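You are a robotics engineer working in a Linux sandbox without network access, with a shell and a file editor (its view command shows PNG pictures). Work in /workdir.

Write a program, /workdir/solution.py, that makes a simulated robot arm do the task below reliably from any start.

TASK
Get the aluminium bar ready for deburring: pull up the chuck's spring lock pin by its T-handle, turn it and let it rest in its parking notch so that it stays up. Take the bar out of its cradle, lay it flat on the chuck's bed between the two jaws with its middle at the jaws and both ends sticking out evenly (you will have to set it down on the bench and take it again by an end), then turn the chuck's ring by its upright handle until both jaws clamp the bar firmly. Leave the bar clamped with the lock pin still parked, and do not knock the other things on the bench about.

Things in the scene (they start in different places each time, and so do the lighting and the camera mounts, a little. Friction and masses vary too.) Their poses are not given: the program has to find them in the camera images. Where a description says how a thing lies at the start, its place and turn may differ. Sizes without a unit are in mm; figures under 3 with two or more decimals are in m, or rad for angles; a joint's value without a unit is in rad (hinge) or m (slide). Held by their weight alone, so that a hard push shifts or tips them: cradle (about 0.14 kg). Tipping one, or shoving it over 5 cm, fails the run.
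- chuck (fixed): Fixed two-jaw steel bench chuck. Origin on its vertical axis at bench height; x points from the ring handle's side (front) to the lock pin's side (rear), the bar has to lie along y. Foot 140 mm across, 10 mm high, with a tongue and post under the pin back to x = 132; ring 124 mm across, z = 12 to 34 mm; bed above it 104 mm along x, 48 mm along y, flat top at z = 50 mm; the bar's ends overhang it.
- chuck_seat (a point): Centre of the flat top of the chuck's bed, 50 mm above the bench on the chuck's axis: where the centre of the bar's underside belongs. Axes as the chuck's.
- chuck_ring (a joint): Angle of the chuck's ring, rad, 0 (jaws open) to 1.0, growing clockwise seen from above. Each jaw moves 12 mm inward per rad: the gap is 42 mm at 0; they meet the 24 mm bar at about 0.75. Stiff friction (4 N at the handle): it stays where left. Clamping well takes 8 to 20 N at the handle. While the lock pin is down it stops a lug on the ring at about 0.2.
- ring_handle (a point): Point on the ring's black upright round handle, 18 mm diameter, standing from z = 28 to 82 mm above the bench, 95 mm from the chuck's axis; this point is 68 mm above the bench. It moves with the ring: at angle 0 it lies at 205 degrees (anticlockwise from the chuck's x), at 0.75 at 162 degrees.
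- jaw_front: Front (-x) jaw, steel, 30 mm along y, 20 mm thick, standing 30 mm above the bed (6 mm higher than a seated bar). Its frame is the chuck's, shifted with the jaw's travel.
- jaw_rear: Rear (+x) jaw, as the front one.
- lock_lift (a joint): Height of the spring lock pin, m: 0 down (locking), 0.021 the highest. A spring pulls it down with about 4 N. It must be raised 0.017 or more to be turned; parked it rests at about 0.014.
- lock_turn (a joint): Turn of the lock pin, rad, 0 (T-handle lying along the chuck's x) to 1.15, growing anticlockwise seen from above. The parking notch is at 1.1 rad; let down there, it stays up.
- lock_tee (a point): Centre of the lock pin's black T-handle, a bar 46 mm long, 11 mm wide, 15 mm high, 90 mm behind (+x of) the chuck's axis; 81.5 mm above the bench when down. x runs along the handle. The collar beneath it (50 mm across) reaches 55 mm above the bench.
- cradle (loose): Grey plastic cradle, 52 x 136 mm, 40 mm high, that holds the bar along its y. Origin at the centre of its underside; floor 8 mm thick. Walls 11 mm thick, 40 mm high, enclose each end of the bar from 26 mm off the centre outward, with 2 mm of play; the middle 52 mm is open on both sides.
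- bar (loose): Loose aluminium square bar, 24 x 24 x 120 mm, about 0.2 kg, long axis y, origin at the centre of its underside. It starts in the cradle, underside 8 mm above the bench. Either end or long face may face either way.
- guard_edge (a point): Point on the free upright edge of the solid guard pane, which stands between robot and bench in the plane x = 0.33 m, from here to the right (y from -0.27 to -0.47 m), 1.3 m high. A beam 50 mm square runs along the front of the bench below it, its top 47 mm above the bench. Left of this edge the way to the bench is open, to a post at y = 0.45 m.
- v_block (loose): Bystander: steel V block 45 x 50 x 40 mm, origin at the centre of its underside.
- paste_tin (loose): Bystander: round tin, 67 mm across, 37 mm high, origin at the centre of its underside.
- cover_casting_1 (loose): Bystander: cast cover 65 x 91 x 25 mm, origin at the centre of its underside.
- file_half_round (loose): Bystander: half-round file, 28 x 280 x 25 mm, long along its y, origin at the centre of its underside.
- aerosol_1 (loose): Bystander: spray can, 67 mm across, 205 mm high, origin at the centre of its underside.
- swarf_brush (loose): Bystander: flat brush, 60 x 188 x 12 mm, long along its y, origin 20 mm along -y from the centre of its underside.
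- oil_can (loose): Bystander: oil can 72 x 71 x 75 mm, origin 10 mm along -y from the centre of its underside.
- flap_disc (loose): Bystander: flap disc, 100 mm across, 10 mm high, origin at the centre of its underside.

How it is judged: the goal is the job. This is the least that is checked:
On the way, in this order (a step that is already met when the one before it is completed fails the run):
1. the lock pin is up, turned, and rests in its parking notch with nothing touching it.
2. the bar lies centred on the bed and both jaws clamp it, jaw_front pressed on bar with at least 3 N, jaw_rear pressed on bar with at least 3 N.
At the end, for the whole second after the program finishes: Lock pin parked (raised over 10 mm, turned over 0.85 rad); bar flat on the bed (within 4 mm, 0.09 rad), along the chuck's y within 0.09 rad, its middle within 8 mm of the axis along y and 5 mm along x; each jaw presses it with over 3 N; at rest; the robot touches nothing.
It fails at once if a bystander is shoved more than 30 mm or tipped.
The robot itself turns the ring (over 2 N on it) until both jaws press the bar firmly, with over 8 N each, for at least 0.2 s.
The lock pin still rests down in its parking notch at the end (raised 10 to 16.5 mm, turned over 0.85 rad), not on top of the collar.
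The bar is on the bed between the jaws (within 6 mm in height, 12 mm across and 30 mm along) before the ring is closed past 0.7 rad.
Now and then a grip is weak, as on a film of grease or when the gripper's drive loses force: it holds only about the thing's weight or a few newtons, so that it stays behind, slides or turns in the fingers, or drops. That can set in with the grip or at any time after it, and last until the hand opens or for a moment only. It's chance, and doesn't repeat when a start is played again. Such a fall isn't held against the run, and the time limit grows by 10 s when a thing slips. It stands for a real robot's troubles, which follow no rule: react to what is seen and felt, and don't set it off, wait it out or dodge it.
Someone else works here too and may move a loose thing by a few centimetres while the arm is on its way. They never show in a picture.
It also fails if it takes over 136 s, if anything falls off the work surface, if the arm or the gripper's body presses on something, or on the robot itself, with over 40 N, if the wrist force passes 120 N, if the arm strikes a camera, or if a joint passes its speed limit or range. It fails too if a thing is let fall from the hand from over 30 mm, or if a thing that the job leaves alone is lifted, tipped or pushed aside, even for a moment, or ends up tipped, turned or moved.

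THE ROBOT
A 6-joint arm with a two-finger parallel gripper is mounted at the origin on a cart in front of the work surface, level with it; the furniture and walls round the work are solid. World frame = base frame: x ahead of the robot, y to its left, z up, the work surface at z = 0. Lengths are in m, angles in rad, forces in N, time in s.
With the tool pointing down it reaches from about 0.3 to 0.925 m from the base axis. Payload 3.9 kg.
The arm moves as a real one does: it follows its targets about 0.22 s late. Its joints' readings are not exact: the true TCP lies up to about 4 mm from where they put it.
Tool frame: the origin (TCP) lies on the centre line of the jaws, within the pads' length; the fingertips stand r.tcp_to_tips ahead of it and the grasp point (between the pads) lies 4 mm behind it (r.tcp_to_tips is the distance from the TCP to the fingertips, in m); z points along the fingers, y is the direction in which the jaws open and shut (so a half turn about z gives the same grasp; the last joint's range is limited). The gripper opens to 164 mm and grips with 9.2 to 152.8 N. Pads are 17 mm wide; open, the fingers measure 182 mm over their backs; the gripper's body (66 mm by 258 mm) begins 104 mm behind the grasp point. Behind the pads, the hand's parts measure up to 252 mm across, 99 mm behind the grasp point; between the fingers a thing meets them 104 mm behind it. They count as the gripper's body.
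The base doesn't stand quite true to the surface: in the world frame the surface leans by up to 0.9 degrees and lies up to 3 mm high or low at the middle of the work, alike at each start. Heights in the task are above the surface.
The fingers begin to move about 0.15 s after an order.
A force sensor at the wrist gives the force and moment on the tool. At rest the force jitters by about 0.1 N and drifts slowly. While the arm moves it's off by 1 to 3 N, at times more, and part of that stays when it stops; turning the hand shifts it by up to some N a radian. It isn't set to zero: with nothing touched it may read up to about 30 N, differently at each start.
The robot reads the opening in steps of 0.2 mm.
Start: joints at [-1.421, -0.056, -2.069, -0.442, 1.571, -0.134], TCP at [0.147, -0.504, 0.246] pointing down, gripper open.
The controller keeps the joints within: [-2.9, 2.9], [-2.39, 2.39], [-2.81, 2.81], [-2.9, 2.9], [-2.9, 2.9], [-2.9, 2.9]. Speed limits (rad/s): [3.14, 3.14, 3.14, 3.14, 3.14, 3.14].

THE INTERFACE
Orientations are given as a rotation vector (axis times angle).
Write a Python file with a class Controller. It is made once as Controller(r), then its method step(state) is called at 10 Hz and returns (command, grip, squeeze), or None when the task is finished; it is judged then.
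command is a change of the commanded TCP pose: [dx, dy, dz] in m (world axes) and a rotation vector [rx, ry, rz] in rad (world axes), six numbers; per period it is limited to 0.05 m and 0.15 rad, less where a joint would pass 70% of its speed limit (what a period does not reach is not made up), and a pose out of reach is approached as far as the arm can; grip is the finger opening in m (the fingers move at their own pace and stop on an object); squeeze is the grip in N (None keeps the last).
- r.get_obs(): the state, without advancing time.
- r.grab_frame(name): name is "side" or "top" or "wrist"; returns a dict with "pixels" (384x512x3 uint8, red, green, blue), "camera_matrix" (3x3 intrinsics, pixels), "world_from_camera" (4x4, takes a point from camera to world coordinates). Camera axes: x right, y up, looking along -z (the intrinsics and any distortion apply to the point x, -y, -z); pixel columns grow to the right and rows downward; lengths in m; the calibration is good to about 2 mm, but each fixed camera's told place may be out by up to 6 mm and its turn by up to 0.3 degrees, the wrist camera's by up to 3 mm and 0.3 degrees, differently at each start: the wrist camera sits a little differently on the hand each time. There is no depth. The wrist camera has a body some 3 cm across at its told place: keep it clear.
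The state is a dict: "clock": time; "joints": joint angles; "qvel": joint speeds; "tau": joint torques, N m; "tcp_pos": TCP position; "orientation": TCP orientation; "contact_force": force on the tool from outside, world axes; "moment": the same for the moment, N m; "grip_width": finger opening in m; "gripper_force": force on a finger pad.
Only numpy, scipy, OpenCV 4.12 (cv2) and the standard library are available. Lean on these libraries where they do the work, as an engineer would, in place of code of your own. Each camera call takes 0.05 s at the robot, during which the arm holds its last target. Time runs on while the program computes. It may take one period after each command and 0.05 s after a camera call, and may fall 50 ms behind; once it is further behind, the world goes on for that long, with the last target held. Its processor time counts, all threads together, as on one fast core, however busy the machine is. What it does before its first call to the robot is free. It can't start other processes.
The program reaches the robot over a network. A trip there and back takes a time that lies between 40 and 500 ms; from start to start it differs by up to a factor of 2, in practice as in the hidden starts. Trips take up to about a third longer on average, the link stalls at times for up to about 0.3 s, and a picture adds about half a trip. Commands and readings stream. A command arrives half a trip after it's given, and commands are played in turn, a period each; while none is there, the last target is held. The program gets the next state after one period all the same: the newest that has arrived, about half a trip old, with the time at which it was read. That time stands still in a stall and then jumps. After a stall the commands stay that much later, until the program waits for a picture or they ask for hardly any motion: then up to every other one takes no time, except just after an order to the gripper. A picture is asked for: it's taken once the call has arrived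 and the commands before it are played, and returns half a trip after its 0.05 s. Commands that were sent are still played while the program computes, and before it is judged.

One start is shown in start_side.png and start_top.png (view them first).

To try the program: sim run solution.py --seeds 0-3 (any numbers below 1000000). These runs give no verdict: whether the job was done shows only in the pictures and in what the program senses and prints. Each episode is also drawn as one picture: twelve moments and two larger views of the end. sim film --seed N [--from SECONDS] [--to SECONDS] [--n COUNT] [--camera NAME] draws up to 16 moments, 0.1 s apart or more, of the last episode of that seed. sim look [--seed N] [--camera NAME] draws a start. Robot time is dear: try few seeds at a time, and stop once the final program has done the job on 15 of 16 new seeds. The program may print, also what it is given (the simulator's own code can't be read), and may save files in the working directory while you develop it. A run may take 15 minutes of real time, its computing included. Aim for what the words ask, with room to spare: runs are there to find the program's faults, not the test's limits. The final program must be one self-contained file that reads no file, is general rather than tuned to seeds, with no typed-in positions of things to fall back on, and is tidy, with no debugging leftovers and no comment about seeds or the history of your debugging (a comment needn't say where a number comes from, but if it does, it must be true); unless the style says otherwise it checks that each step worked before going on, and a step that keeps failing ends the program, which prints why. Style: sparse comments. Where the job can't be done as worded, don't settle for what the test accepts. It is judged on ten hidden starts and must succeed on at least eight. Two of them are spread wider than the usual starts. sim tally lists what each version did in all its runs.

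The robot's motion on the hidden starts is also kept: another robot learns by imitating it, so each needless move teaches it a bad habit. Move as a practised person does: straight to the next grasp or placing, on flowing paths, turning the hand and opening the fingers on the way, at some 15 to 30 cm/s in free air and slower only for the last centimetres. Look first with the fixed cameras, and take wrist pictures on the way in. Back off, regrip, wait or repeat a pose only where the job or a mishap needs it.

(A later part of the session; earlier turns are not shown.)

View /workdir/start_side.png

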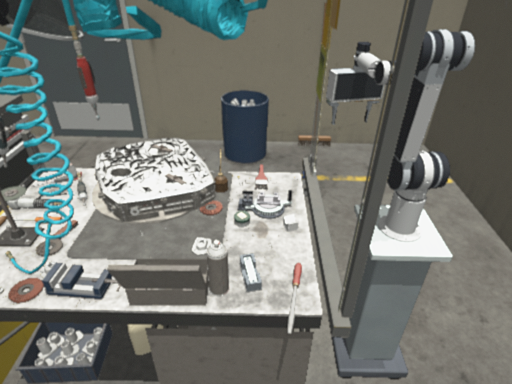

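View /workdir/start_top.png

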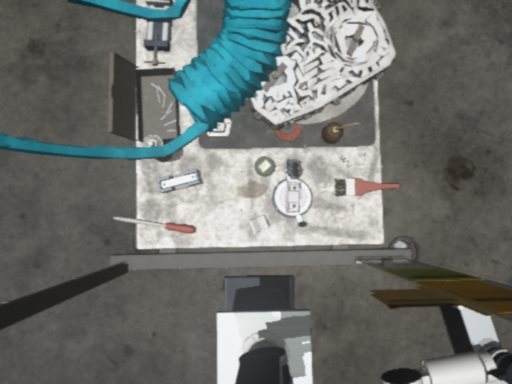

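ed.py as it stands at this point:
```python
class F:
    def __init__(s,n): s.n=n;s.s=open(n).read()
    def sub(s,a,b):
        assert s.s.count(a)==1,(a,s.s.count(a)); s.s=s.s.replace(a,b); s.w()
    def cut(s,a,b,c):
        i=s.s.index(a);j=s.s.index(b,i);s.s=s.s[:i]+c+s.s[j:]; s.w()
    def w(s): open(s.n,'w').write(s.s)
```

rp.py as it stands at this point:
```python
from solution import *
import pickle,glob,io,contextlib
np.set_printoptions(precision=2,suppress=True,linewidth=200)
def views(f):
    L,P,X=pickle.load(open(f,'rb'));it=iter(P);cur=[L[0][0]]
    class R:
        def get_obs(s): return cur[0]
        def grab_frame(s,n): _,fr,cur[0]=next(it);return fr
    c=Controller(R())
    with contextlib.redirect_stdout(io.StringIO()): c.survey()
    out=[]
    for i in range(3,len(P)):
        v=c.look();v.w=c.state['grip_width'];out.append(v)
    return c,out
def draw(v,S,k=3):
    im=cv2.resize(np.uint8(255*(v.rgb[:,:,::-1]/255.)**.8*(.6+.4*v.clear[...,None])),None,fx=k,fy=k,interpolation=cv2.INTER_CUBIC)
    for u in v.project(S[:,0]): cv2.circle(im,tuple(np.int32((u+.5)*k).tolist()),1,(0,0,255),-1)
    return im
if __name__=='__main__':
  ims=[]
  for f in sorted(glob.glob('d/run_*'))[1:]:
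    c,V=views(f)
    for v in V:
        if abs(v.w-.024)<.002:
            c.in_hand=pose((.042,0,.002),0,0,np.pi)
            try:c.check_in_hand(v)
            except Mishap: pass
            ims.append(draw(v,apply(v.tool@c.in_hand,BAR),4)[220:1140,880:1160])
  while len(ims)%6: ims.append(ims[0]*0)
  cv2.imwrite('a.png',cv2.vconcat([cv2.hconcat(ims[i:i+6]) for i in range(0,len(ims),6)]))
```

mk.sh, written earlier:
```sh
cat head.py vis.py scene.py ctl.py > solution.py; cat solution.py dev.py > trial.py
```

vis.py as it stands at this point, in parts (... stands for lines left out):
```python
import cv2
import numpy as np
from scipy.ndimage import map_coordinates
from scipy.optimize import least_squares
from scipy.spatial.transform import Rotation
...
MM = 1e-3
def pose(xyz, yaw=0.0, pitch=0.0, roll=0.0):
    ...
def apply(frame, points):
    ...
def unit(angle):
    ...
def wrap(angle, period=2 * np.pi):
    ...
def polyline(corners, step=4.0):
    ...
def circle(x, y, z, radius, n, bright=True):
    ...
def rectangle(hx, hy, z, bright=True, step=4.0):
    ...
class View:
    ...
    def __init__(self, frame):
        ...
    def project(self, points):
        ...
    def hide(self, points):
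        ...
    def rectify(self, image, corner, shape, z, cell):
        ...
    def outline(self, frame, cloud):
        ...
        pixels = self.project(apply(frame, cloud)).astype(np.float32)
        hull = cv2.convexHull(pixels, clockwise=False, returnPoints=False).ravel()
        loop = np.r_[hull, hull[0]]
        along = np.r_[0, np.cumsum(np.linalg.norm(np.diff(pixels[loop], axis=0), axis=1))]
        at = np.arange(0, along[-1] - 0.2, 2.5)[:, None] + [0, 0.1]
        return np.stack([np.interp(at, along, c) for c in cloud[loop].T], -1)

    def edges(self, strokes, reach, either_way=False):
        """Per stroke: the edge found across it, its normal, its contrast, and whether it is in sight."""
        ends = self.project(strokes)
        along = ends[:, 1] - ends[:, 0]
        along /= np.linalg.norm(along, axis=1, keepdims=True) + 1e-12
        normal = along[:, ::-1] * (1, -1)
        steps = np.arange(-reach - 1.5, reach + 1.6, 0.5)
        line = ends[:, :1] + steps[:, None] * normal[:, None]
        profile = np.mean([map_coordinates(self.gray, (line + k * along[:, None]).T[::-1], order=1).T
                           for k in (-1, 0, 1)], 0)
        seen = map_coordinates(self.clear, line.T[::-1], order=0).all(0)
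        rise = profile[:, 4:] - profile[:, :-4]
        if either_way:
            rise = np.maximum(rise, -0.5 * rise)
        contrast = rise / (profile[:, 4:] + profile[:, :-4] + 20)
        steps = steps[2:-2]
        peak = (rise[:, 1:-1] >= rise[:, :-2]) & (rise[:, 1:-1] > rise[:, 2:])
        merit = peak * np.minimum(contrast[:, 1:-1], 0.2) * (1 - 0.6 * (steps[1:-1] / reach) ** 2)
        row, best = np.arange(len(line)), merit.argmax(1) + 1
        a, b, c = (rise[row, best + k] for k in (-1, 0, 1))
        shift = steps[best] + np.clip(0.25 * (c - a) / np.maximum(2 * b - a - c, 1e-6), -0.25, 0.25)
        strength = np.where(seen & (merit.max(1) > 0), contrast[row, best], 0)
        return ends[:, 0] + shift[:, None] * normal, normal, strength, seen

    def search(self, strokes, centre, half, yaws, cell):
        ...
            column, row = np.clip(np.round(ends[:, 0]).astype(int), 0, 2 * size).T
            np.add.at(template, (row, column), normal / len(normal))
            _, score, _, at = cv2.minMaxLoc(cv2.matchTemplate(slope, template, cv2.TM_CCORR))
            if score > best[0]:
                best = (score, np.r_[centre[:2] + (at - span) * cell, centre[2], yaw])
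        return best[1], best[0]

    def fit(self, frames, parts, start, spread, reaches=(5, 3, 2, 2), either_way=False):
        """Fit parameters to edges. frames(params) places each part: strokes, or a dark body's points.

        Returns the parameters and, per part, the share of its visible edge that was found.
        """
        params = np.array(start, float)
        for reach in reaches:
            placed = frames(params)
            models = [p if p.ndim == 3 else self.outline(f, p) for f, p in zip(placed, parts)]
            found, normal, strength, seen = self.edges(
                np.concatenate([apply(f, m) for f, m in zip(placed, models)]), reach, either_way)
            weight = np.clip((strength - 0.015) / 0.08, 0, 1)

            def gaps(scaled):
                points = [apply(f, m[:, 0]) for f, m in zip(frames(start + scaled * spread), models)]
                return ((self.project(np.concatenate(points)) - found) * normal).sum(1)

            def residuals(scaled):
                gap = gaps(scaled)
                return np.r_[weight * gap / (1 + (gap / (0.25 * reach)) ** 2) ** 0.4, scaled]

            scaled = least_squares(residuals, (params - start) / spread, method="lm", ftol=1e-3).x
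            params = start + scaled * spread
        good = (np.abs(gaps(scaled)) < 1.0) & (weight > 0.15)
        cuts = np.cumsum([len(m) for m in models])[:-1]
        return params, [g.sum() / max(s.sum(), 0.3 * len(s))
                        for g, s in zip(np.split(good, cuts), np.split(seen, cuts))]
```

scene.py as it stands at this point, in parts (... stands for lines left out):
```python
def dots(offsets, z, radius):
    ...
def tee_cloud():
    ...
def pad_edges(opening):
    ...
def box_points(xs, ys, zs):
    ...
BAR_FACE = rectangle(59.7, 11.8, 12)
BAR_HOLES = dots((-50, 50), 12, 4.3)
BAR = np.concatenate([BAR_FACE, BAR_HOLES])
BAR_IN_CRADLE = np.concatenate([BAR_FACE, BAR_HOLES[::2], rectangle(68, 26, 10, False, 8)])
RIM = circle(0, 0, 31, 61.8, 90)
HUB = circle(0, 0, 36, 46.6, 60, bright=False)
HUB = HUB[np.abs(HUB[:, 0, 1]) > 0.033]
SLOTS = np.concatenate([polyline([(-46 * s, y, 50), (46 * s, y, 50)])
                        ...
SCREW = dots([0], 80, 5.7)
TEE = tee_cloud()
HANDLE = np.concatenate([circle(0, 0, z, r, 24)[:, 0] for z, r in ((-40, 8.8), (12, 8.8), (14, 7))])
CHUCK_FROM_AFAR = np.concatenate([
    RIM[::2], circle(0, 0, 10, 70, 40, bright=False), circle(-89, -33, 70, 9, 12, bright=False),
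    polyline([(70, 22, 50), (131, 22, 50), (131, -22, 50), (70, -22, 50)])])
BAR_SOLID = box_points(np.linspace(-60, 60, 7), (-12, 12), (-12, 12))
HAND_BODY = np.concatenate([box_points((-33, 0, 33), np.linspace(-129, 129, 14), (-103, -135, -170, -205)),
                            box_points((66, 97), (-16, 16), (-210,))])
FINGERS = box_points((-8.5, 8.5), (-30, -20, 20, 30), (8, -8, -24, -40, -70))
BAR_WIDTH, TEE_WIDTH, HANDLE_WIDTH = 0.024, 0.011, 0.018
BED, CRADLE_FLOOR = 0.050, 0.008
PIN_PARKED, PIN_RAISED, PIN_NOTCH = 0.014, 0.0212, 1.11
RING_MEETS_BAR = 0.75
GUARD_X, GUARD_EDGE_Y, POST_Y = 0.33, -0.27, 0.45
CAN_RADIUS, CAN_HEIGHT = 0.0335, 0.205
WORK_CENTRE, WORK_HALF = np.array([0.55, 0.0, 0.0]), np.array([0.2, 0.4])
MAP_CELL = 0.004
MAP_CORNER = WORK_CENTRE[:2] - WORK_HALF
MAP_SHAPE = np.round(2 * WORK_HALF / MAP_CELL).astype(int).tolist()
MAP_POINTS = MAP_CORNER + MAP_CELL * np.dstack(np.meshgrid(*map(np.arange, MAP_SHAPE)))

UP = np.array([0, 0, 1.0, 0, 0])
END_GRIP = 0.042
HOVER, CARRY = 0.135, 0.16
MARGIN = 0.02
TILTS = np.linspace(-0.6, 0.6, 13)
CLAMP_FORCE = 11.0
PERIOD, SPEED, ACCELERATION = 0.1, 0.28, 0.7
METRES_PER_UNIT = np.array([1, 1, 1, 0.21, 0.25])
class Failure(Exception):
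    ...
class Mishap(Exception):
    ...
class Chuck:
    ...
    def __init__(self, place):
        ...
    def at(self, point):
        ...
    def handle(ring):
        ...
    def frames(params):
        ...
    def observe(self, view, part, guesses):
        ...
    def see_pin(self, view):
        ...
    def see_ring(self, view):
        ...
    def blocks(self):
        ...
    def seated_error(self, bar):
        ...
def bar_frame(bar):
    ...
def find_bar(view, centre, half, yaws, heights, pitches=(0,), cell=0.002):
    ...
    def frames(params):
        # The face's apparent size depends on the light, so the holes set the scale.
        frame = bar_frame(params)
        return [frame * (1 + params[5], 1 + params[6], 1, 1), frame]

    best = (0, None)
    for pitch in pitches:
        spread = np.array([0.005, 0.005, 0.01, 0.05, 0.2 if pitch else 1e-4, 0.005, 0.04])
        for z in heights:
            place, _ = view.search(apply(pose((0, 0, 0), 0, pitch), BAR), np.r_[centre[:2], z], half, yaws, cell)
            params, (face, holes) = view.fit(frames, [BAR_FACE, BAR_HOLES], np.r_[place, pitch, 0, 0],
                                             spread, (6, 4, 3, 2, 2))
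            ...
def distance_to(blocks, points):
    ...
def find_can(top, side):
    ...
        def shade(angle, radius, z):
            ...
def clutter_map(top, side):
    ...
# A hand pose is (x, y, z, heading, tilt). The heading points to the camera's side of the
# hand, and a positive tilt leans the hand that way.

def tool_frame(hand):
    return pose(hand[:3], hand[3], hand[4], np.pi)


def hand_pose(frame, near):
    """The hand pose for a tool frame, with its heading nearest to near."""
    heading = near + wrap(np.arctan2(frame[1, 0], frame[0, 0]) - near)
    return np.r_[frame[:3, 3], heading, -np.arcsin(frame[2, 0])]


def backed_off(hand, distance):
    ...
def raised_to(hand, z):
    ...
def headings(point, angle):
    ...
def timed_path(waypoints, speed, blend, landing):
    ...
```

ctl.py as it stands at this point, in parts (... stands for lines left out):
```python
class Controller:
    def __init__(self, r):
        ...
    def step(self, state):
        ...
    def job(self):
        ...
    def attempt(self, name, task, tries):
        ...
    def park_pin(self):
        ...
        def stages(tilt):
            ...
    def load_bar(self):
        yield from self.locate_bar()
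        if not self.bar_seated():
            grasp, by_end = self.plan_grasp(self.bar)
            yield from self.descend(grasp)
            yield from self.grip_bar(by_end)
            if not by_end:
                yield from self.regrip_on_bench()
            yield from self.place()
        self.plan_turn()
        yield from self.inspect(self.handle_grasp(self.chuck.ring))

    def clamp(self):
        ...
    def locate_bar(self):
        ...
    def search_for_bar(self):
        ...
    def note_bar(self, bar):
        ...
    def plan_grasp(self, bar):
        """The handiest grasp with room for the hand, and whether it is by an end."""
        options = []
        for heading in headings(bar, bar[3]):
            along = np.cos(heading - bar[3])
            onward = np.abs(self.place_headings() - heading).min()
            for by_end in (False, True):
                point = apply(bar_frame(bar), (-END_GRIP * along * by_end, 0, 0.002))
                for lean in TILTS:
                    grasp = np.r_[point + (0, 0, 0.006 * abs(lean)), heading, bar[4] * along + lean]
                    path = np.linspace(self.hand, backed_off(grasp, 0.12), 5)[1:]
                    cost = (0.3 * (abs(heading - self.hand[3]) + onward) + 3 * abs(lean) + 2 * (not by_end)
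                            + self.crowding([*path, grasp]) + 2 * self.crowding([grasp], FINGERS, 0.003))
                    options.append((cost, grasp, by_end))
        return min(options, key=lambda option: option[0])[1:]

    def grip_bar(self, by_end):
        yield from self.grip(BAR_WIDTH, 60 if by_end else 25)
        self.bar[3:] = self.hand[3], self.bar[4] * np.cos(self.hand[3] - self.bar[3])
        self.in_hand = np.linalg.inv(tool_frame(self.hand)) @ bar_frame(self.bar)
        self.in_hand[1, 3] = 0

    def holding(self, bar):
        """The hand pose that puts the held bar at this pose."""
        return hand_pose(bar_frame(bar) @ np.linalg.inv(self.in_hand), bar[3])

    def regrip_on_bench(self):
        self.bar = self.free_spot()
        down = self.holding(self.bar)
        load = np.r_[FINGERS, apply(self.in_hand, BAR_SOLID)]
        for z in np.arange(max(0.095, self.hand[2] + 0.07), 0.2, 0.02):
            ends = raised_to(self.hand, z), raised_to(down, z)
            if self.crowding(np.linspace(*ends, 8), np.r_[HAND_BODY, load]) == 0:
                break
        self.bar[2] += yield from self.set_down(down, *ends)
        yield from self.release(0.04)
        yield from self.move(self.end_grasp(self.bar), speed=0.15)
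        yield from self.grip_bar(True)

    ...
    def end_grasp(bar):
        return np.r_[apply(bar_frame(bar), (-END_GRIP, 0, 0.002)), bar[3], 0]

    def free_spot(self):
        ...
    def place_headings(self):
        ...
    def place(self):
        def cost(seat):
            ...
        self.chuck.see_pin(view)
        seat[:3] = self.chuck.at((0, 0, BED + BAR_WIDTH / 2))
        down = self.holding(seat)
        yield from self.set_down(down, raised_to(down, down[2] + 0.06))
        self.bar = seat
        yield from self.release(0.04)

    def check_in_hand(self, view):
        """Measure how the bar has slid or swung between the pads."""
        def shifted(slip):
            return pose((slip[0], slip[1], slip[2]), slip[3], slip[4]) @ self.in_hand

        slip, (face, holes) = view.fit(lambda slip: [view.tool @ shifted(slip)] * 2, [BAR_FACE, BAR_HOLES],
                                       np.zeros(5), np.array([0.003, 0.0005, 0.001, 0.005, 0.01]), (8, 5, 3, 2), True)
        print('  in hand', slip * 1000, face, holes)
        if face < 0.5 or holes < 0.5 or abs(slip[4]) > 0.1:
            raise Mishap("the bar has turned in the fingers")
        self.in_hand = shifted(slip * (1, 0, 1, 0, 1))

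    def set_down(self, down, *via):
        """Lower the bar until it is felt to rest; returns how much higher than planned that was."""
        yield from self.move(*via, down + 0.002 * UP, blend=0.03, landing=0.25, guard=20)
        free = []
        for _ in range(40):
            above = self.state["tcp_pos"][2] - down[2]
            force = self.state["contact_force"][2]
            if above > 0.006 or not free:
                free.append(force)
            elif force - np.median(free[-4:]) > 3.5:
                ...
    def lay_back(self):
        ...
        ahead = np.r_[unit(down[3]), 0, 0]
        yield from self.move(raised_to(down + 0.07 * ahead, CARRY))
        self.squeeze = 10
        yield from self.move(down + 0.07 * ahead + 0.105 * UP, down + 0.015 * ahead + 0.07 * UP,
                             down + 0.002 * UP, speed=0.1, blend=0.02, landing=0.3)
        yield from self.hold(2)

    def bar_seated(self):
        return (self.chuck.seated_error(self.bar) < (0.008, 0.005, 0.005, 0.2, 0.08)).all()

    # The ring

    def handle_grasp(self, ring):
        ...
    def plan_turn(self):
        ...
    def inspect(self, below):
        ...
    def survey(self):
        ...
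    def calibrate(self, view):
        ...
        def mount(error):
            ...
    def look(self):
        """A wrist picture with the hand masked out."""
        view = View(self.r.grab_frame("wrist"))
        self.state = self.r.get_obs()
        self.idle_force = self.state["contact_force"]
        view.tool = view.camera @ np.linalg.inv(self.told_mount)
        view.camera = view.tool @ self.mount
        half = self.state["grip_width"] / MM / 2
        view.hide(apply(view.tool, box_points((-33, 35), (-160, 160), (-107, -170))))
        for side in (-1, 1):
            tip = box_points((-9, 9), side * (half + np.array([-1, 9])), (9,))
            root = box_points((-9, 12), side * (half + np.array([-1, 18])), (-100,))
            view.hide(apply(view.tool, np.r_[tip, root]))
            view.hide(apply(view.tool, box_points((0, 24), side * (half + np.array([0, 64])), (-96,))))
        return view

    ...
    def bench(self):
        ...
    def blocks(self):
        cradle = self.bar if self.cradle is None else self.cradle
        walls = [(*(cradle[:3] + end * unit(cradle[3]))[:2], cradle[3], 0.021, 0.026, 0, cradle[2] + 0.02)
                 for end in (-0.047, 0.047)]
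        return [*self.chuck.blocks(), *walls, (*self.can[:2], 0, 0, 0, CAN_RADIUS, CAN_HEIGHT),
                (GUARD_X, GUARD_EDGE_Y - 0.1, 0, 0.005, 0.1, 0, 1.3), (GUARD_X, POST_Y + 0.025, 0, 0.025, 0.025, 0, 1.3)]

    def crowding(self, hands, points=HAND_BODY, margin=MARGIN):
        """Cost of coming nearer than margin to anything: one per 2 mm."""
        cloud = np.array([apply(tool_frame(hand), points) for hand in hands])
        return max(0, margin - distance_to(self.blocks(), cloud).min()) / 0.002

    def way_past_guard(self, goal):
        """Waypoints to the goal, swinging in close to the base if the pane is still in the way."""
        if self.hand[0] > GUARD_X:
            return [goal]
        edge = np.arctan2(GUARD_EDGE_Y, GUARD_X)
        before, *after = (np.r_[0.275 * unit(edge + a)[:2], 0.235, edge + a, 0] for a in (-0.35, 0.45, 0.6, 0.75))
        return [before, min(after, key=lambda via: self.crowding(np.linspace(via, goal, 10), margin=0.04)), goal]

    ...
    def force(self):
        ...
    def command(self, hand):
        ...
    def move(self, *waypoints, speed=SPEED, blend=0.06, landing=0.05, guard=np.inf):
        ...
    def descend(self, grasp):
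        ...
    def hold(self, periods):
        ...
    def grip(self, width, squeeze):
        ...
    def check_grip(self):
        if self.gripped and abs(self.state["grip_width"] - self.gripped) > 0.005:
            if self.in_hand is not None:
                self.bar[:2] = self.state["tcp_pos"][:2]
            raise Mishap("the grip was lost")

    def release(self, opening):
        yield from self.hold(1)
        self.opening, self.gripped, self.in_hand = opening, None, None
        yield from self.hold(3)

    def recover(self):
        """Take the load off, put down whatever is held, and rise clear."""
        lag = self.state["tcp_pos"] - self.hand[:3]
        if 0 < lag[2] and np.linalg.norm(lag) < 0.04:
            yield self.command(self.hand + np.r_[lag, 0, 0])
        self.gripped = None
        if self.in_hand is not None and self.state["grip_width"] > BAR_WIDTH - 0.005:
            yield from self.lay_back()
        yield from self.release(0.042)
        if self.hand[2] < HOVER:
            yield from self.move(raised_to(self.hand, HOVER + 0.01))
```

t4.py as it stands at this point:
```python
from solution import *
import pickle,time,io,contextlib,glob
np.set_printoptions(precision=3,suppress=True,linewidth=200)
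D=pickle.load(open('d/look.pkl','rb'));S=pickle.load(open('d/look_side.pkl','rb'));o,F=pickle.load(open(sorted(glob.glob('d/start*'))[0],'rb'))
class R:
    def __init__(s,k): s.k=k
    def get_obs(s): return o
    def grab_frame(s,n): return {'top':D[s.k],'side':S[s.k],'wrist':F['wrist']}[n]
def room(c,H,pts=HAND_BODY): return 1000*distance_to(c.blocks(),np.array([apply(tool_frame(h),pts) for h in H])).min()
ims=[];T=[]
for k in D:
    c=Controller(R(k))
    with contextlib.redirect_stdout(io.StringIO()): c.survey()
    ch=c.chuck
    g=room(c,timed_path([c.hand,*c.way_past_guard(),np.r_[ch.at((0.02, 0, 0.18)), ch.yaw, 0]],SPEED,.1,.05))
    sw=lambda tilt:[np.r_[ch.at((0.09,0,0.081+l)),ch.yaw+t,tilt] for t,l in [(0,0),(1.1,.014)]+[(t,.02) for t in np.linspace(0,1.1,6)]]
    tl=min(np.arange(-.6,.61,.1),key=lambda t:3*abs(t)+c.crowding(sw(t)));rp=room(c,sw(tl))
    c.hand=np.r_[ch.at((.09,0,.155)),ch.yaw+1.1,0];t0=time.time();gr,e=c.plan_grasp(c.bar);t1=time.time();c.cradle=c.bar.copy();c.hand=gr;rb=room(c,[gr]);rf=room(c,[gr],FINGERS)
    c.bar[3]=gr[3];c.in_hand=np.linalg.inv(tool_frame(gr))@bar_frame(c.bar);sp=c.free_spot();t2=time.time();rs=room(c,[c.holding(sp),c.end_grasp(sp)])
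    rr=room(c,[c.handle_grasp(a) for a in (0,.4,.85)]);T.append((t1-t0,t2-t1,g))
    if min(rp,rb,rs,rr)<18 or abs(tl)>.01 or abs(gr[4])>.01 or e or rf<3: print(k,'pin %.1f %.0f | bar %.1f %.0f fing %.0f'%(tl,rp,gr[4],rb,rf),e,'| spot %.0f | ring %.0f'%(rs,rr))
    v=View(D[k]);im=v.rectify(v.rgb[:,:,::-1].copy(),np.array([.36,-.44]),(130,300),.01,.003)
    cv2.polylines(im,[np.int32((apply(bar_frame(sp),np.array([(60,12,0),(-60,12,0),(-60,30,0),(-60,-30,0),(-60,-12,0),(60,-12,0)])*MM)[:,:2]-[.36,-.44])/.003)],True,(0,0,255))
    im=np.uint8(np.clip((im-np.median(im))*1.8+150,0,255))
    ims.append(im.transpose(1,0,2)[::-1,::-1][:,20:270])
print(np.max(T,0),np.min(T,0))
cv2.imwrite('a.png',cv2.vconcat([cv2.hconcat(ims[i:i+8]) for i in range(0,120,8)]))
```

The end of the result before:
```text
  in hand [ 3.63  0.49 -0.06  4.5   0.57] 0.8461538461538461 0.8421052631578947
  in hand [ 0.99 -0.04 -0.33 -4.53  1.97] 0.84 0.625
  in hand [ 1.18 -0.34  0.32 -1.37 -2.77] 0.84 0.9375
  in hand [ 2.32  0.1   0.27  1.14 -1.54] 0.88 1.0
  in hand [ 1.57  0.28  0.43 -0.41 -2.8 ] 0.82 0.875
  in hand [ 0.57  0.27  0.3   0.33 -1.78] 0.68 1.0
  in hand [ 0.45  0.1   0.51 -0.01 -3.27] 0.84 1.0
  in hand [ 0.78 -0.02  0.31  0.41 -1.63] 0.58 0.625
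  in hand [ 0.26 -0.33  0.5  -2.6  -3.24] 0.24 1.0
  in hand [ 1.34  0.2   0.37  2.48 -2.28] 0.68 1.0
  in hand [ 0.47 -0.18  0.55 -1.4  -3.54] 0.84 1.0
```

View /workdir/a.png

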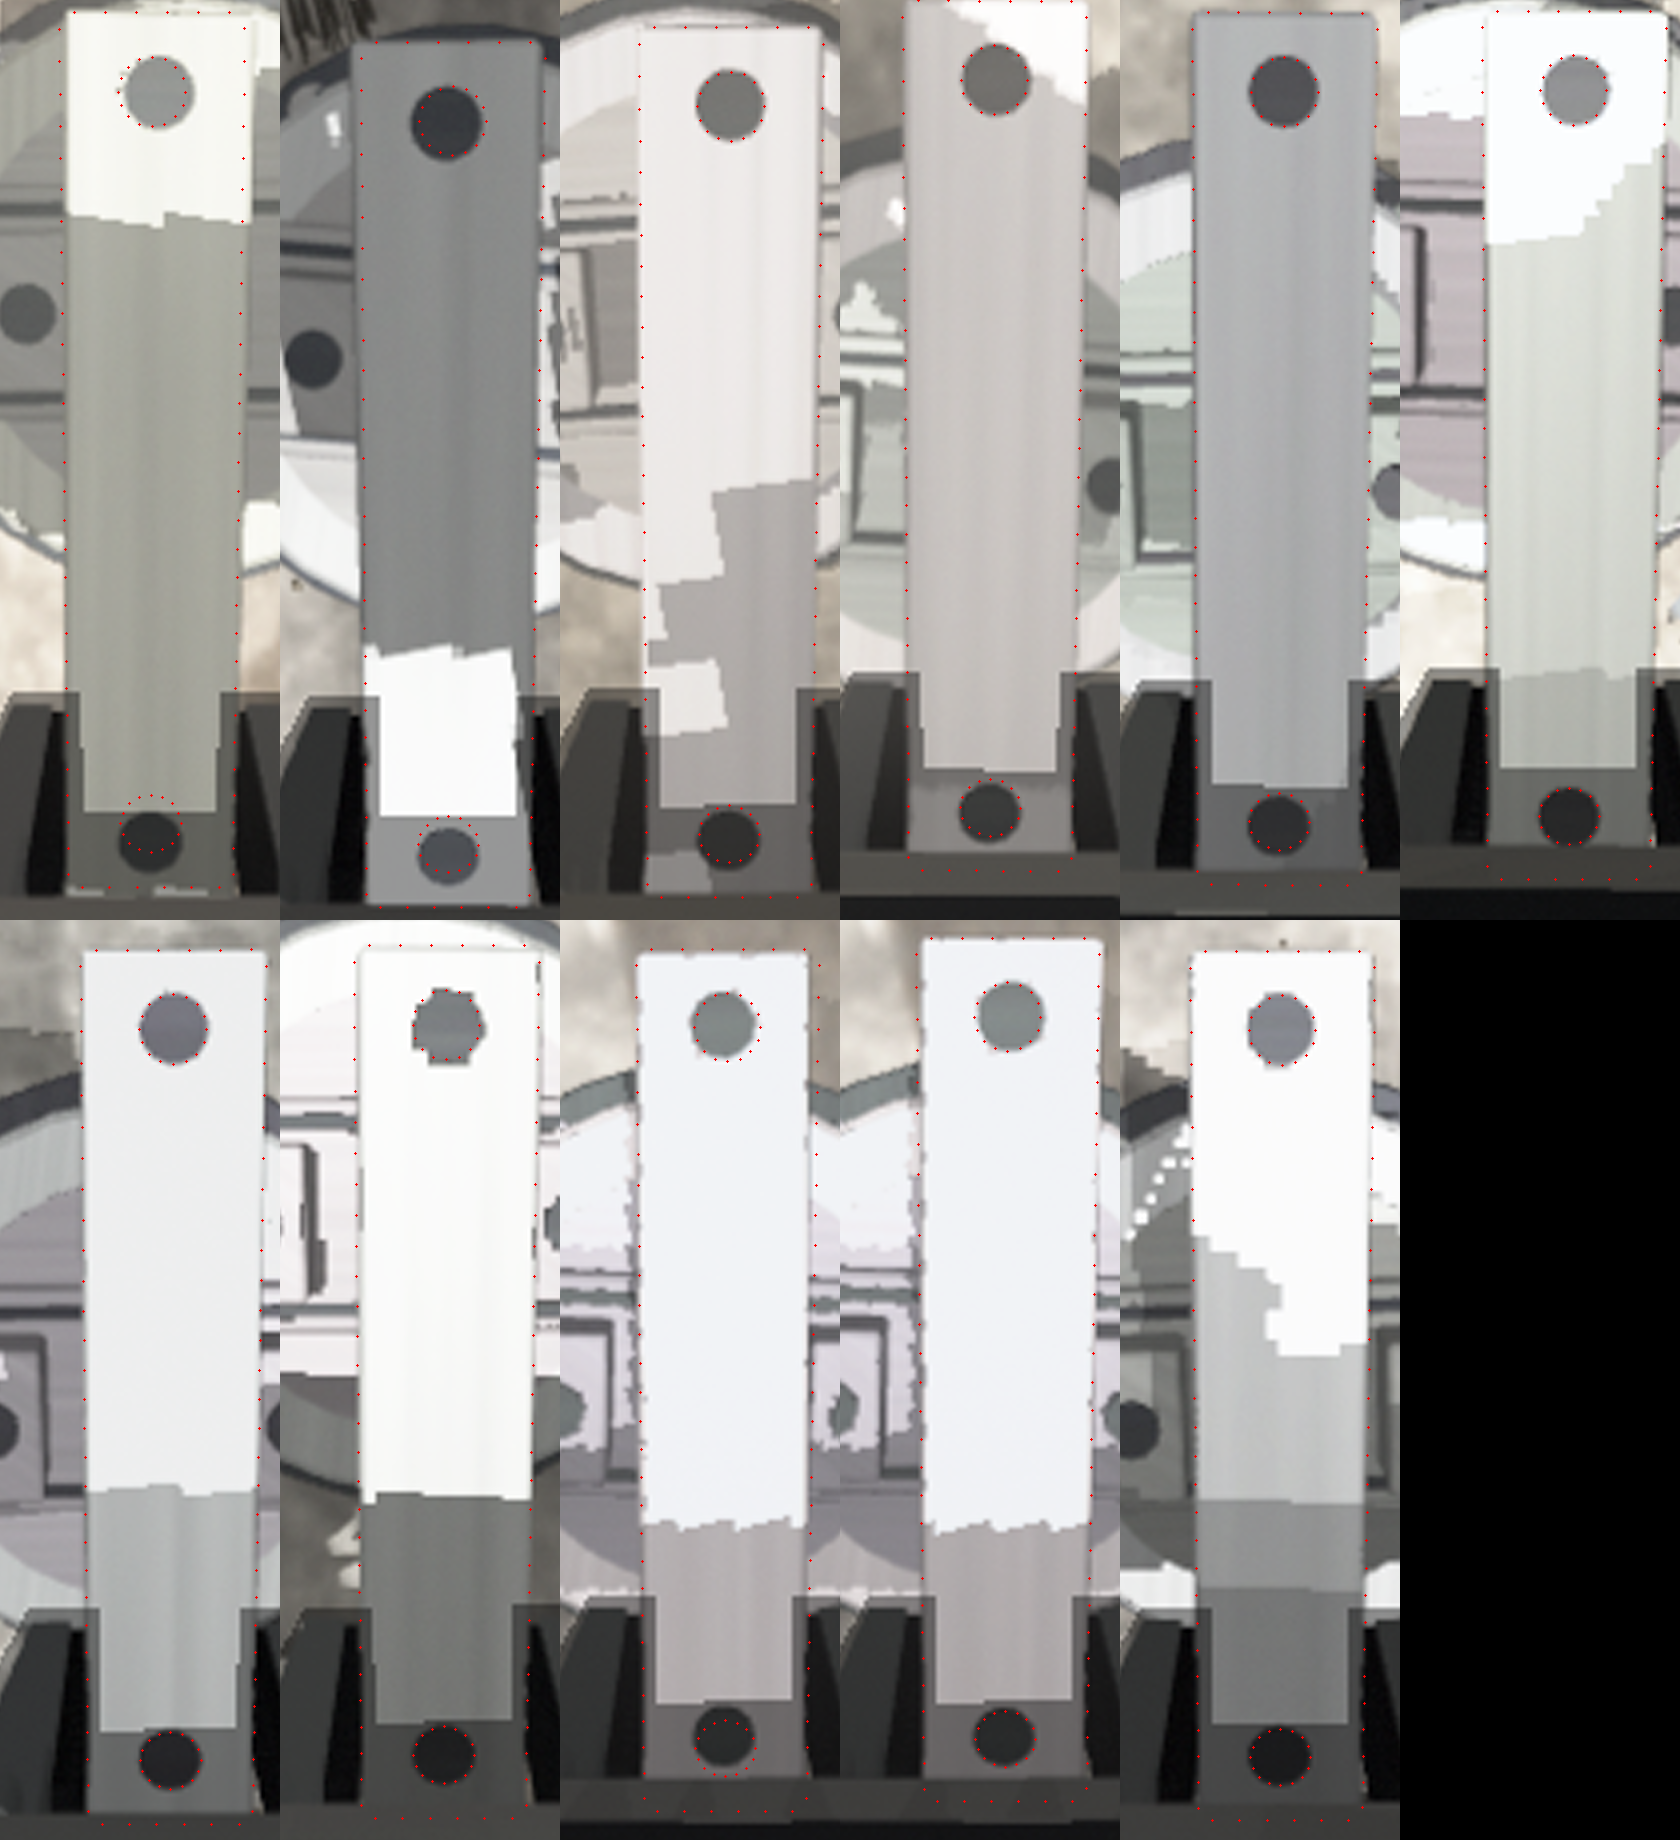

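```bash
cd /workdir; python3 - <<'E'
import pickle,numpy as np,glob
np.set_printoptions(precision=1,suppress=True,linewidth=200)
L,P,X=pickle.load(open('d/run_1799217651553.pkl','rb'));F0=L[0][0]['contact_force']
for st,h,g,w in L:
    F=st['contact_force']-F0
    if np.linalg.norm(F)>22: print('%.1f'%st['clock'],h*1000,(st['tcp_pos']-h[:3])*1000,F,'%.1f'%(st['grip_width']*1000),w[-30:])
E
```

```text
28.8 [ 634.7  142.9   17.7 1779.8    0. ] [ 2.1  2.8 13.7] [-5.1  2.8 39.2] 0.5 attempt/recover/release/hold
28.9 [ 634.7  142.9   17.7 1779.8    0. ] [ 5.8  2.8 13.5] [-11.6   3.2  63.9] 0.5 attempt/recover/release/hold
29.0 [ 634.7  142.9   17.7 1779.8    0. ] [ 8.4  2.8 13.5] [-14.3   3.7  78.1] 0.5 attempt/recover/release/hold
29.1 [ 634.7  142.9   17.7 1779.8    0. ] [ 9.8  2.8 13.4] [-14.9   4.2  84.3] 0.5 attempt/recover/release/hold
29.2 [ 634.7  142.9   20.9 1779.8    0. ] [10.6  2.8 10.1] [-16.    3.8  87.6] 0.5 attempt/recover/move
29.3 [ 634.7  142.9   30.3 1779.8    0. ] [10.9  2.8  0.7] [-15.9   3.6  88.5] 0.5 attempt/recover/move
29.4 [ 634.7  142.9   46.1 1779.8    0. ] [ 11.    2.8 -15.1] [-15.9   3.8  88.7] 0.5 attempt/recover/move
29.5 [ 634.7  142.9   68.2 1779.8    0. ] [ 12.1   3.  -37. ] [ 7.7  7.2 66.3] 4.0 attempt/recover/move
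29.6 [ 634.7  142.9   94.5 1779.8    0. ] [ 12.4   3.  -63.2] [ 7.8  7.7 67.2] 4.6 attempt/recover/move
29.7 [ 634.7  142.9  116.6 1779.8    0. ] [ 12.3   3.  -85.3] [ 9.8  7.7 62. ] 4.6 attempt/recover/move
29.8 [ 634.7  142.9  132.4 1779.8    0. ] [  10.2    2.3 -100.8] [11.1  4.7 36.4] 4.8 attempt/recover/move
45.1 [ 441.6  -20.3   67.9 -443.     0. ] [ -8.9 -36.    0.3] [-11.9  -2.5  18.8] 17.8 attempt/clamp/move
45.2 [ 444.1  -15.3   67.9 -502.     0. ] [-11.  -36.    0.3] [-15.2  -2.1  23.1] 17.8 attempt/clamp/move
45.4 [ 447.   -10.5   67.9 -560.8    0. ] [-13.2 -35.4   0.4] [-9.4 -2.5 20.1] 17.8 attempt/clamp/move
46.8 [ 452.3   -2.7   67.8 -660.2    0. ] [-1.9 -3.   0.5] [-11.3  -2.5  19.4] 17.8 attempt/clamp
46.9 [ 452.5   -2.4   67.8 -663.7    0. ] [-2.  -3.1  0.5] [-12.5  -2.9  20.9] 17.8 attempt/clamp
47.0 [ 452.5   -2.4   67.8 -663.7    0. ] [-1.8 -3.   0.5] [-14.4  -3.3  22. ] 17.8 attempt/clamp/hold
47.0 [ 452.5   -2.4   67.8 -663.7    0. ] [-1.7 -2.8  0.5] [-15.5  -4.1  23.4] 17.8 attempt/clamp/release/hold
47.1 [ 452.5   -2.4   67.8 -663.7    0. ] [-1.6 -2.7  0.5] [-17.   -4.6  25.1] 17.8 attempt/clamp/release/hold
47.2 [ 452.5   -2.4   67.8 -663.7    0. ] [-1.5 -2.6  0.5] [-18.3  -4.9  26.2] 17.8 attempt/clamp/release/hold
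47.4 [ 452.5   -2.4   67.8 -663.7    0. ] [-1.3 -2.5  0.4] [-19.8  -5.3  27.7] 17.8 attempt/clamp/release/hold
47.4 [ 452.5   -2.4   70.8 -663.7    0. ] [-1.3 -2.4 -2.5] [-20.5  -5.6  28.6] 17.8 attempt/clamp/inspect/move
47.5 [ 452.5   -2.4   79.4 -663.7    0. ] [ -1.2  -2.3 -11.1] [-21.2  -5.9  29.4] 17.8 attempt/clamp/inspect/move
47.6 [ 452.5   -2.4   93.8 -663.7    0. ] [ -1.2  -2.3 -25.5] [-21.5  -5.7  29.7] 17.8 attempt/clamp/inspect/move
```

```bash
cd /workdir; sim film --seed 4 --from 26.3 --to 29 --n 12 --camera wrist;  python3 - <<'E'
import pickle,numpy as np,glob
np.set_printoptions(precision=2,suppress=True,linewidth=200)
L,P,X=pickle.load(open('d/run_1799217651553.pkl','rb'));F0=L[0][0]['contact_force']
for st,h,g,w in L:
    F=st['contact_force']-F0
    if 26<st['clock']<28.9: print('%.1f'%st['clock'],st['tcp_pos']*1000,F,st['moment'],'%.1f %.1f'%(st['grip_width']*1000,st['gripper_force']),w[-30:])
E
```

View /workdir/pics/part_6_4.png

```text
picture: /workdir/pics/part_6_4.png
26.0 [552.31   4.32 160.44] [ 1.53  0.26 -0.58] [-0.08  0.45 -0.14] 23.6 60.0 attempt/recover/lay_back/move
26.1 [560.29  28.15 160.46] [ 1.    0.85 -0.29] [-0.06  0.43 -0.13] 23.6 60.0 attempt/recover/lay_back/move
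26.2 [567.64  50.22 160.46] [ 0.55  0.41 -2.26] [-0.05  0.43 -0.13] 23.6 60.0 attempt/recover/lay_back/move
26.3 [577.01  78.42 160.47] [-0.53  0.3  -2.53] [-0.08  0.44 -0.13] 23.6 60.0 attempt/recover/lay_back/move
26.4 [585.06 102.64 160.48] [ 1.25  0.95 -1.63] [-0.06  0.42 -0.12] 23.6 60.0 attempt/recover/lay_back/move
26.5 [591.76 122.83 160.48] [ 0.74  1.15 -1.04] [-0.06  0.42 -0.12] 23.6 60.0 attempt/recover/lay_back/move
26.6 [600.22 148.58 160.48] [ 1.67  1.98 -1.2 ] [-0.01  0.41 -0.12] 23.6 60.0 attempt/recover/lay_back/move
26.7 [607.6  171.59 160.43] [ 2.27  1.66 -1.15] [ 0.05  0.38 -0.09] 23.6 60.0 attempt/recover/lay_back/move
26.8 [612.88 188.43 160.35] [ 2.52  2.14 -2.31] [ 0.08  0.37 -0.11] 23.6 60.0 attempt/recover/lay_back/move
26.9 [616.51 199.95 160.29] [ 1.95  2.14 -1.11] [ 0.08  0.39 -0.1 ] 24.0 10.0 attempt/recover/lay_back/move
27.0 [618.61 206.38 159.74] [ 1.67  1.82 -0.8 ] [ 0.05  0.36 -0.1 ] 24.0 10.0 attempt/recover/lay_back/move
27.1 [619.33 209.03 157.  ] [ 0.66  1.81 -1.22] [ 0.06  0.53 -0.09] 24.0 10.0 attempt/recover/lay_back/move
27.2 [621.05 210.61 151.56] [1.73 1.84 0.49] [ 0.13  0.38 -0.09] 23.8 10.0 attempt/recover/lay_back/move
27.3 [620.98 210.72 142.9 ] [2.43 1.62 0.64] [ 0.01  0.4  -0.11] 4.9 0.0 attempt/recover/lay_back/move
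27.4 [620.84 209.85 133.54] [ 1.4  2.  -0.5] [ 0.08  0.44 -0.1 ] 0.5 0.0 attempt/recover/lay_back/move
27.5 [621.31 206.82 125.43] [1.33 1.43 0.19] [ 0.05  0.45 -0.09] 0.5 0.0 attempt/recover/lay_back/move
27.6 [622.51 200.87 117.14] [ 1.32  0.7  -0.21] [ 0.04  0.43 -0.09] 0.5 0.0 attempt/recover/lay_back/move
27.7 [623.92 194.44 111.29] [ 2.06  0.89 -0.33] [ 0.01  0.42 -0.09] 0.5 0.0 attempt/recover/lay_back/move
27.8 [625.75 186.07 105.09] [1.43 0.67 1.05] [ 0.    0.42 -0.09] 0.5 0.0 attempt/recover/lay_back/move
27.9 [627.47 178.18  99.51] [1.66 1.3  0.9 ] [-0.01  0.43 -0.09] 0.5 0.0 attempt/recover/lay_back/move
28.0 [629.09 170.68  93.47] [ 1.34  0.99 -0.28] [-0.02  0.42 -0.11] 0.5 0.0 attempt/recover/lay_back/move
28.1 [630.38 164.61  87.06] [1.59 1.24 0.11] [-0.03  0.43 -0.1 ] 0.5 0.0 attempt/recover/lay_back/move
28.2 [631.47 159.33  79.06] [ 1.6   1.01 -0.06] [-0.02  0.41 -0.1 ] 0.5 0.0 attempt/recover/lay_back/move
28.3 [632.23 155.51  70.21] [ 1.91 -0.42  0.66] [-0.01  0.41 -0.1 ] 0.5 0.0 attempt/recover/lay_back/move
28.4 [632.84 152.48  60.13] [2.33 1.23 0.75] [-0.02  0.42 -0.09] 0.5 0.0 attempt/recover/lay_back/move
28.5 [633.3  150.14  50.71] [ 1.4   0.79 -0.01] [-0.01  0.42 -0.1 ] 0.5 0.0 attempt/recover/lay_back/move
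28.6 [633.66 148.09  41.81] [ 1.44  1.23 -0.06] [ 0.    0.43 -0.11] 0.5 0.0 attempt/recover/lay_back/hold
28.7 [633.97 146.4   34.29] [1.61 0.49 0.21] [ 0.    0.42 -0.1 ] 0.5 0.0 attempt/recover/lay_back/hold
28.8 [636.82 145.72  31.37] [-5.11  2.82 39.16] [0.54 2.56 0.01] 0.5 19.4 attempt/recover/release/hold
```

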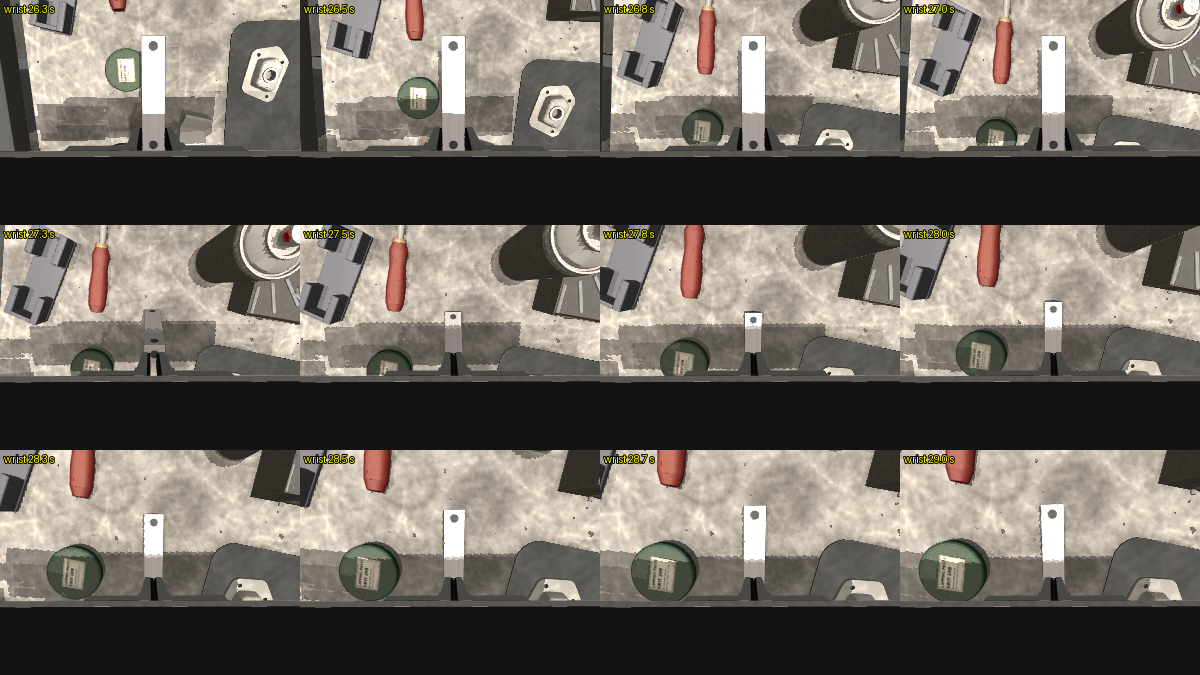

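```bash
cd /workdir; python3 - <<'E'
from ed import F
s=F('vis.py')
s.sub("either_way=False):\n        \"\"\"Fit","either_way=False, tolerance=1.0):\n        \"\"\"Fit")
s.sub("(np.abs(gaps(scaled)) < 1.0)","(np.abs(gaps(scaled)) < tolerance)")
s=F('scene.py')
s.sub("def hand_pose(",'''def arm_points(hand):
    """Points on the gripper's body, the wrist and the forearm, which lies to the right of the hand."""
    frame = tool_frame(hand)
    wrist = apply(frame, (0, 0, -0.297))
    swing = np.arctan2(wrist[1], wrist[0]) - np.arcsin(0.07 / np.hypot(*wrist[:2]))
    left = unit(swing + np.pi / 2)
    link = np.cross(frame[:3, 2], left)
    joint = wrist - 0.07 * left - 0.223 * link / np.linalg.norm(link)
    return np.r_[apply(frame, HAND_BODY), apply(pose(joint, swing), FOREARM),
                 np.linspace(wrist, joint + 0.07 * left, 8) - 0.036 * left]


def hand_pose(''')
s.sub("FINGERS =","""FOREARM = np.concatenate([box_points(np.linspace(-47, 47, 5), (-75, 85), (-47,)),
                          box_points(np.arange(-250, -50, 25), (-34, 34), (0,))])
FINGERS =""")
s.sub("END_GRIP = 0.042","END_GRIP, GRIP_RISE = 0.042, 0.004")
s.sub("(6, 4, 3, 2, 2))","(6, 4, 3, 2, 2), tolerance=1.3)")
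s=F('ctl.py')
s.cut("    def crowding(","    def way_past",'''    def crowding(self, hands, carried=None, margin=MARGIN):
        """Cost of bringing the arm, or else the given tool points, nearer than margin to anything."""
        cloud = [arm_points(hand) if carried is None else apply(tool_frame(hand), carried) for hand in hands]
        room = distance_to(self.blocks(), np.array(cloud)).min()
        return max(0, margin - room) / 0.002 + 100 * (room < 0.002)

''')
s.sub("(-END_GRIP * along * by_end, 0, 0.002)","(-END_GRIP * along * by_end, 0, GRIP_RISE)")
s.sub("0.006 * abs(lean)","0.003 * abs(lean)")
s.sub("self.crowding([*path, grasp]) + 2 * self.crowding([grasp], FINGERS, 0.003))","self.crowding([*path, grasp + 0.06 * UP, grasp]) + self.crowding([grasp], FINGERS, 0.004))")
s.sub("(-END_GRIP, 0, 0.002)","(-END_GRIP, 0, GRIP_RISE)")
s.sub("60 if by_end else 25","80 if by_end else 30")
s.cut("    def regrip_on_bench","        yield from self.move(self.end_grasp",'''    def lay_on_bench(self):
        spot = self.free_spot()
        down = self.holding(spot)
        load = np.r_[FINGERS, apply(self.in_hand, BAR_SOLID)]

        def cost(z):
            way = np.linspace(raised_to(self.hand, z), raised_to(down, z), 8)
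            return 10 * z + self.crowding(way) + self.crowding(way, load)

        lowest = max(0.095, min(self.hand[2] + 0.07, CARRY))
        z = min(lowest + np.arange(0, 0.1, 0.02), key=cost)
        spot[2] += yield from self.set_down(down, raised_to(self.hand, z), raised_to(down, z))
        self.bar = spot
        yield from self.release(0.04)

    def regrip_by_end(self):
''')
s.sub("                yield from self.regrip_on_bench()\n","                yield from self.lay_on_bench()\n                yield from self.regrip_by_end()\n")
s.cut("    def check_in_hand","        free = []",'''    def check_in_hand(self, view):
        """Measure how the bar has slid or swung between the pads. A small swing settles out on the bed."""
        def shifted(slip):
            return pose(slip[:3], *slip[3:]) @ self.in_hand

        slip, (face, holes) = view.fit(lambda slip: [view.tool @ shifted(slip)] * 2, [BAR_FACE, BAR_HOLES], np.zeros(5),
                                       np.array([0.003, 0.0005, 0.001, 0.005, 0.02]), (10, 6, 4, 3), True, 2.0)
        print('  in hand', slip * 1000, face, holes)
        if face < 0.35 or holes < 0.6 or abs(slip[4]) > 0.2:
            raise Mishap("the bar has turned in the fingers")
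        self.in_hand = shifted(slip * (1, 0, 1, 0, 0))

    def set_down(self, down, *via):
        """Lower the bar until it is felt to rest; returns how much higher than planned that was."""
        # The last stretch is slow enough to stop short of a bar that has dropped out of the fingers.
        yield from self.move(*via, down + 0.015 * UP, blend=0.03, landing=0.12, guard=20)
''')
s.cut("        free = []","    def bar_seated",'''        free = []
        while self.hand[2] > down[2] - 0.008:
            self.check_grip()
            above = self.state["tcp_pos"][2] - down[2]
            if above > 0.006 or not free:
                free.append(self.force[2])
                if self.force[2] > 20:
                    raise Mishap("the bar met something on the way down")
            elif self.force[2] - np.median(free[-5:]) > 3.5:
                yield self.command(raised_to(down, down[2] + above + 0.0003))
                print('  touch', above * 1000)
                return above
            yield self.command(self.hand - np.clip(0.45 * (self.hand[2] - down[2] - 0.001), 0.0003, 0.0017) * UP)
        raise Mishap("the bar met no support")

''')
s.sub("box_points((-33, 35), (-160, 160), (-107, -170))","box_points((-33, 31), (-160, 160), (-108, -170))")
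s.sub('''        if self.gripped and abs(self.state["grip_width"] - self.gripped) > 0.005:''','''        if self.gripped and not -0.003 < self.state["grip_width"] - self.gripped < 0.005:''')
s.sub('''                self.bar[:2] = self.state["tcp_pos"][:2]
''','''                self.bar[:2] = self.state["tcp_pos"][:2]
                if self.state["grip_width"] < self.gripped:
                    self.in_hand = None
''')
s.s=s.s[:s.s.index("    def recover(")]+'''    def recover(self):
        """Take the load off, put down the bar if it is still held, and rise clear."""
        if self.in_hand is None:
            self.opening, self.gripped = 0.042, None
        yield from self.halt()
        if self.in_hand is not None:
            try:
                yield from self.lay_on_bench()
            except Mishap as mishap:
                print(f"Putting the bar down: {mishap}")
                yield from self.halt()
        yield from self.release(0.042)
        yield from self.move(raised_to(self.hand, max(self.hand[2], HOVER + 0.01)))

    def halt(self):
        """Take back whatever part of a descent has not been made."""
        ahead = self.state["tcp_pos"][2] - self.hand[2]
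        if ahead > 0.001:
            yield self.command(self.hand + min(ahead, 0.03) * UP)
''';s.w()
E
cat > dev.py <<'E'


import pickle, time, traceback, os
np.set_printoptions(precision=3, suppress=True, linewidth=200)
FAULT = None
class _R:
    def __init__(s, r, owner): s.r, s.o, s.tcp_to_tips = r, owner, r.tcp_to_tips
    def get_obs(s): return s.r.get_obs()
    def grab_frame(s, n):
        f = s.r.grab_frame(n); s.o._put(('pic', (n, f, s.r.get_obs()))); return f
_Base = Controller
class Controller(_Base):
    def __init__(s, r):
        n = 'd/log_%d_%d.pkl' % (time.time() * 1000, os.getpid()); print(n); s._f = open(n, 'wb'); s._n = 0; s._left = 0
        super().__init__(_R(r, s))
    def _put(s, x): pickle.dump(x, s._f); s._f.flush()
    def step(s, st):
        try: c = super().step(st)
        except Exception: print(traceback.format_exc()); c = None
        g, where = s.script, []
        while g is not None and getattr(g, 'gi_frame', None): where.append(g.gi_frame.f_code.co_name); g = g.gi_yieldfrom
        where = '/'.join(where[1:])
        s._put(('st', (st, s.hand.copy(), s.opening, where)))
        if FAULT and c is not None:
            key, at, n, opening, squeeze = FAULT
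            if where.endswith(key):
                s._n += 1
                if s._n == at: s._left = n; print('FAULT at', st['clock'], s.hand)
            if s._left > 0:
                s._left -= 1
                if s.opening == 0: c = (c[0], opening, squeeze)
        return c
E
cat > lg.py <<'E'
import pickle,glob
def load(f):
    if not isinstance(f,str) or not f.endswith('pkl'): f=sorted(glob.glob('d/log_*'))[int(f)]
    L,P=[],[];h=open(f,'rb')
    while 1:
        try:k,x=pickle.load(h)
        except Exception: return L,P,None
        (L if k=='st' else P).append(x)
E
sed -i "s/^f=sorted.*/from lg import load;L,P,X=load(sys.argv[1])/" show.py; sed -i "s/    L,P,X=pickle.load.*/    from lg import load;L,P,X=load(k)/" pics.py
sed -i 's/def room(c,H,pts=HAND_BODY): .*/def room(c,H,pts=None): return 1000*distance_to(c.blocks(),np.array([arm_points(h) if pts is None else apply(tool_frame(h),pts) for h in H])).min()/; s/\*c.way_past_guard(),np.r_\[ch.at((0.02, 0, 0.18)), ch.yaw, 0\]\]/*c.way_past_guard(np.r_[ch.at((0.02, 0, 0.18)), ch.yaw, 0])]/; s/    rr=room/    c.plan_turn();rr=room/' t4.py
sh mk.sh; python3 rp.py; python3 t4.py
```

```text
  in hand [ 3.52  0.47 -0.41  4.93  3.25] 0.9803921568627451 0.6896551724137931
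  in hand [ 0.9  -0.05 -1.   -4.68 12.68] 1.0 0.96
  in hand [  0.95  -0.29  -0.51  -2.12 -11.7 ] 0.88 1.0
  in hand [ 2.19 -0.02 -0.41  2.46 -5.64] 1.0 1.0
  in hand [  1.11   0.14   0.41   2.08 -17.36] 0.98 1.0
  in hand [ 0.58  0.04  0.46  2.49 -9.14] 1.0 1.0
  in hand [  0.46  -0.02   0.86   1.54 -17.67] 1.0 1.0
  in hand [  0.77  -0.     0.61   2.25 -12.53] 0.94 0.9259259259259259
  in hand [  0.33  -0.27   1.68  -3.11 -30.25] 1.0 1.0
  in hand [  1.41  -0.05   1.08   5.76 -13.95] 0.98 1.0
  in hand [  0.52  -0.18   1.03  -0.89 -19.17] 0.98 1.0
100 pin -0.0 41 | bar -0.5 22 fing 7 False | spot 52 | ring 70
106 pin -0.1 26 | bar 0.0 87 fing 18 False | spot 79 | ring 89
109 pin -0.3 28 | bar 0.0 45 fing 17 False | spot 27 | ring 89
110 pin -0.5 28 | bar 0.0 87 fing 17 False | spot 26 | ring 89
111 pin -0.6 29 | bar 0.0 87 fing 17 False | spot 50 | ring 89
118 pin -0.3 20 | bar 0.0 87 fing 17 False | spot 53 | ring 84
122 pin -0.2 29 | bar 0.0 43 fing 17 False | spot 28 | ring 89
123 pin -0.6 13 | bar 0.0 87 fing 17 False | spot 28 | ring 81
124 pin -0.2 30 | bar 0.0 43 fing 17 False | spot 37 | ring 89
125 pin -0.0 30 | bar 0.0 45 fing 17 False | spot 79 | ring 18
134 pin -0.0 81 | bar 0.5 28 fing 7 False | spot 38 | ring 81
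135 pin -0.1 21 | bar 0.0 87 fing 17 False | spot 24 | ring 89
140 pin -0.0 39 | bar -0.1 28 fing 15 False | spot 90 | ring 29
142 pin -0.3 27 | bar 0.0 79 fing 17 False | spot 28 | ring 80
147 pin -0.6 18 | bar 0.0 41 fing 17 False | spot 69 | ring 87
149 pin -0.0 60 | bar -0.4 24 fing 9 False | spot 72 | ring 27
157 pin -0.3 26 | bar 0.0 87 fing 17 False | spot 28 | ring 89
159 pin -0.2 22 | bar 0.0 87 fing 18 False | spot 44 | ring 89
162 pin -0.0 81 | bar -0.6 14 fing 5 False | spot 47 | ring 81
169 pin -0.0 65 | bar -0.6 19 fing 5 False | spot 44 | ring 23
170 pin -0.5 20 | bar 0.0 74 fing 17 False | spot 37 | ring 81
177 pin -0.6 25 | bar 0.0 87 fing 18 False | spot 51 | ring 86
182 pin -0.2 25 | bar 0.0 87 fing 17 False | spot 23 | ring 89
200 pin -0.0 81 | bar -0.3 20 fing 11 False | spot 67 | ring 89
203 pin -0.6 25 | bar 0.0 87 fing 17 False | spot 46 | ring 81
[ 0.122  0.161 45.875] [ 0.044  0.076 18.329]
```

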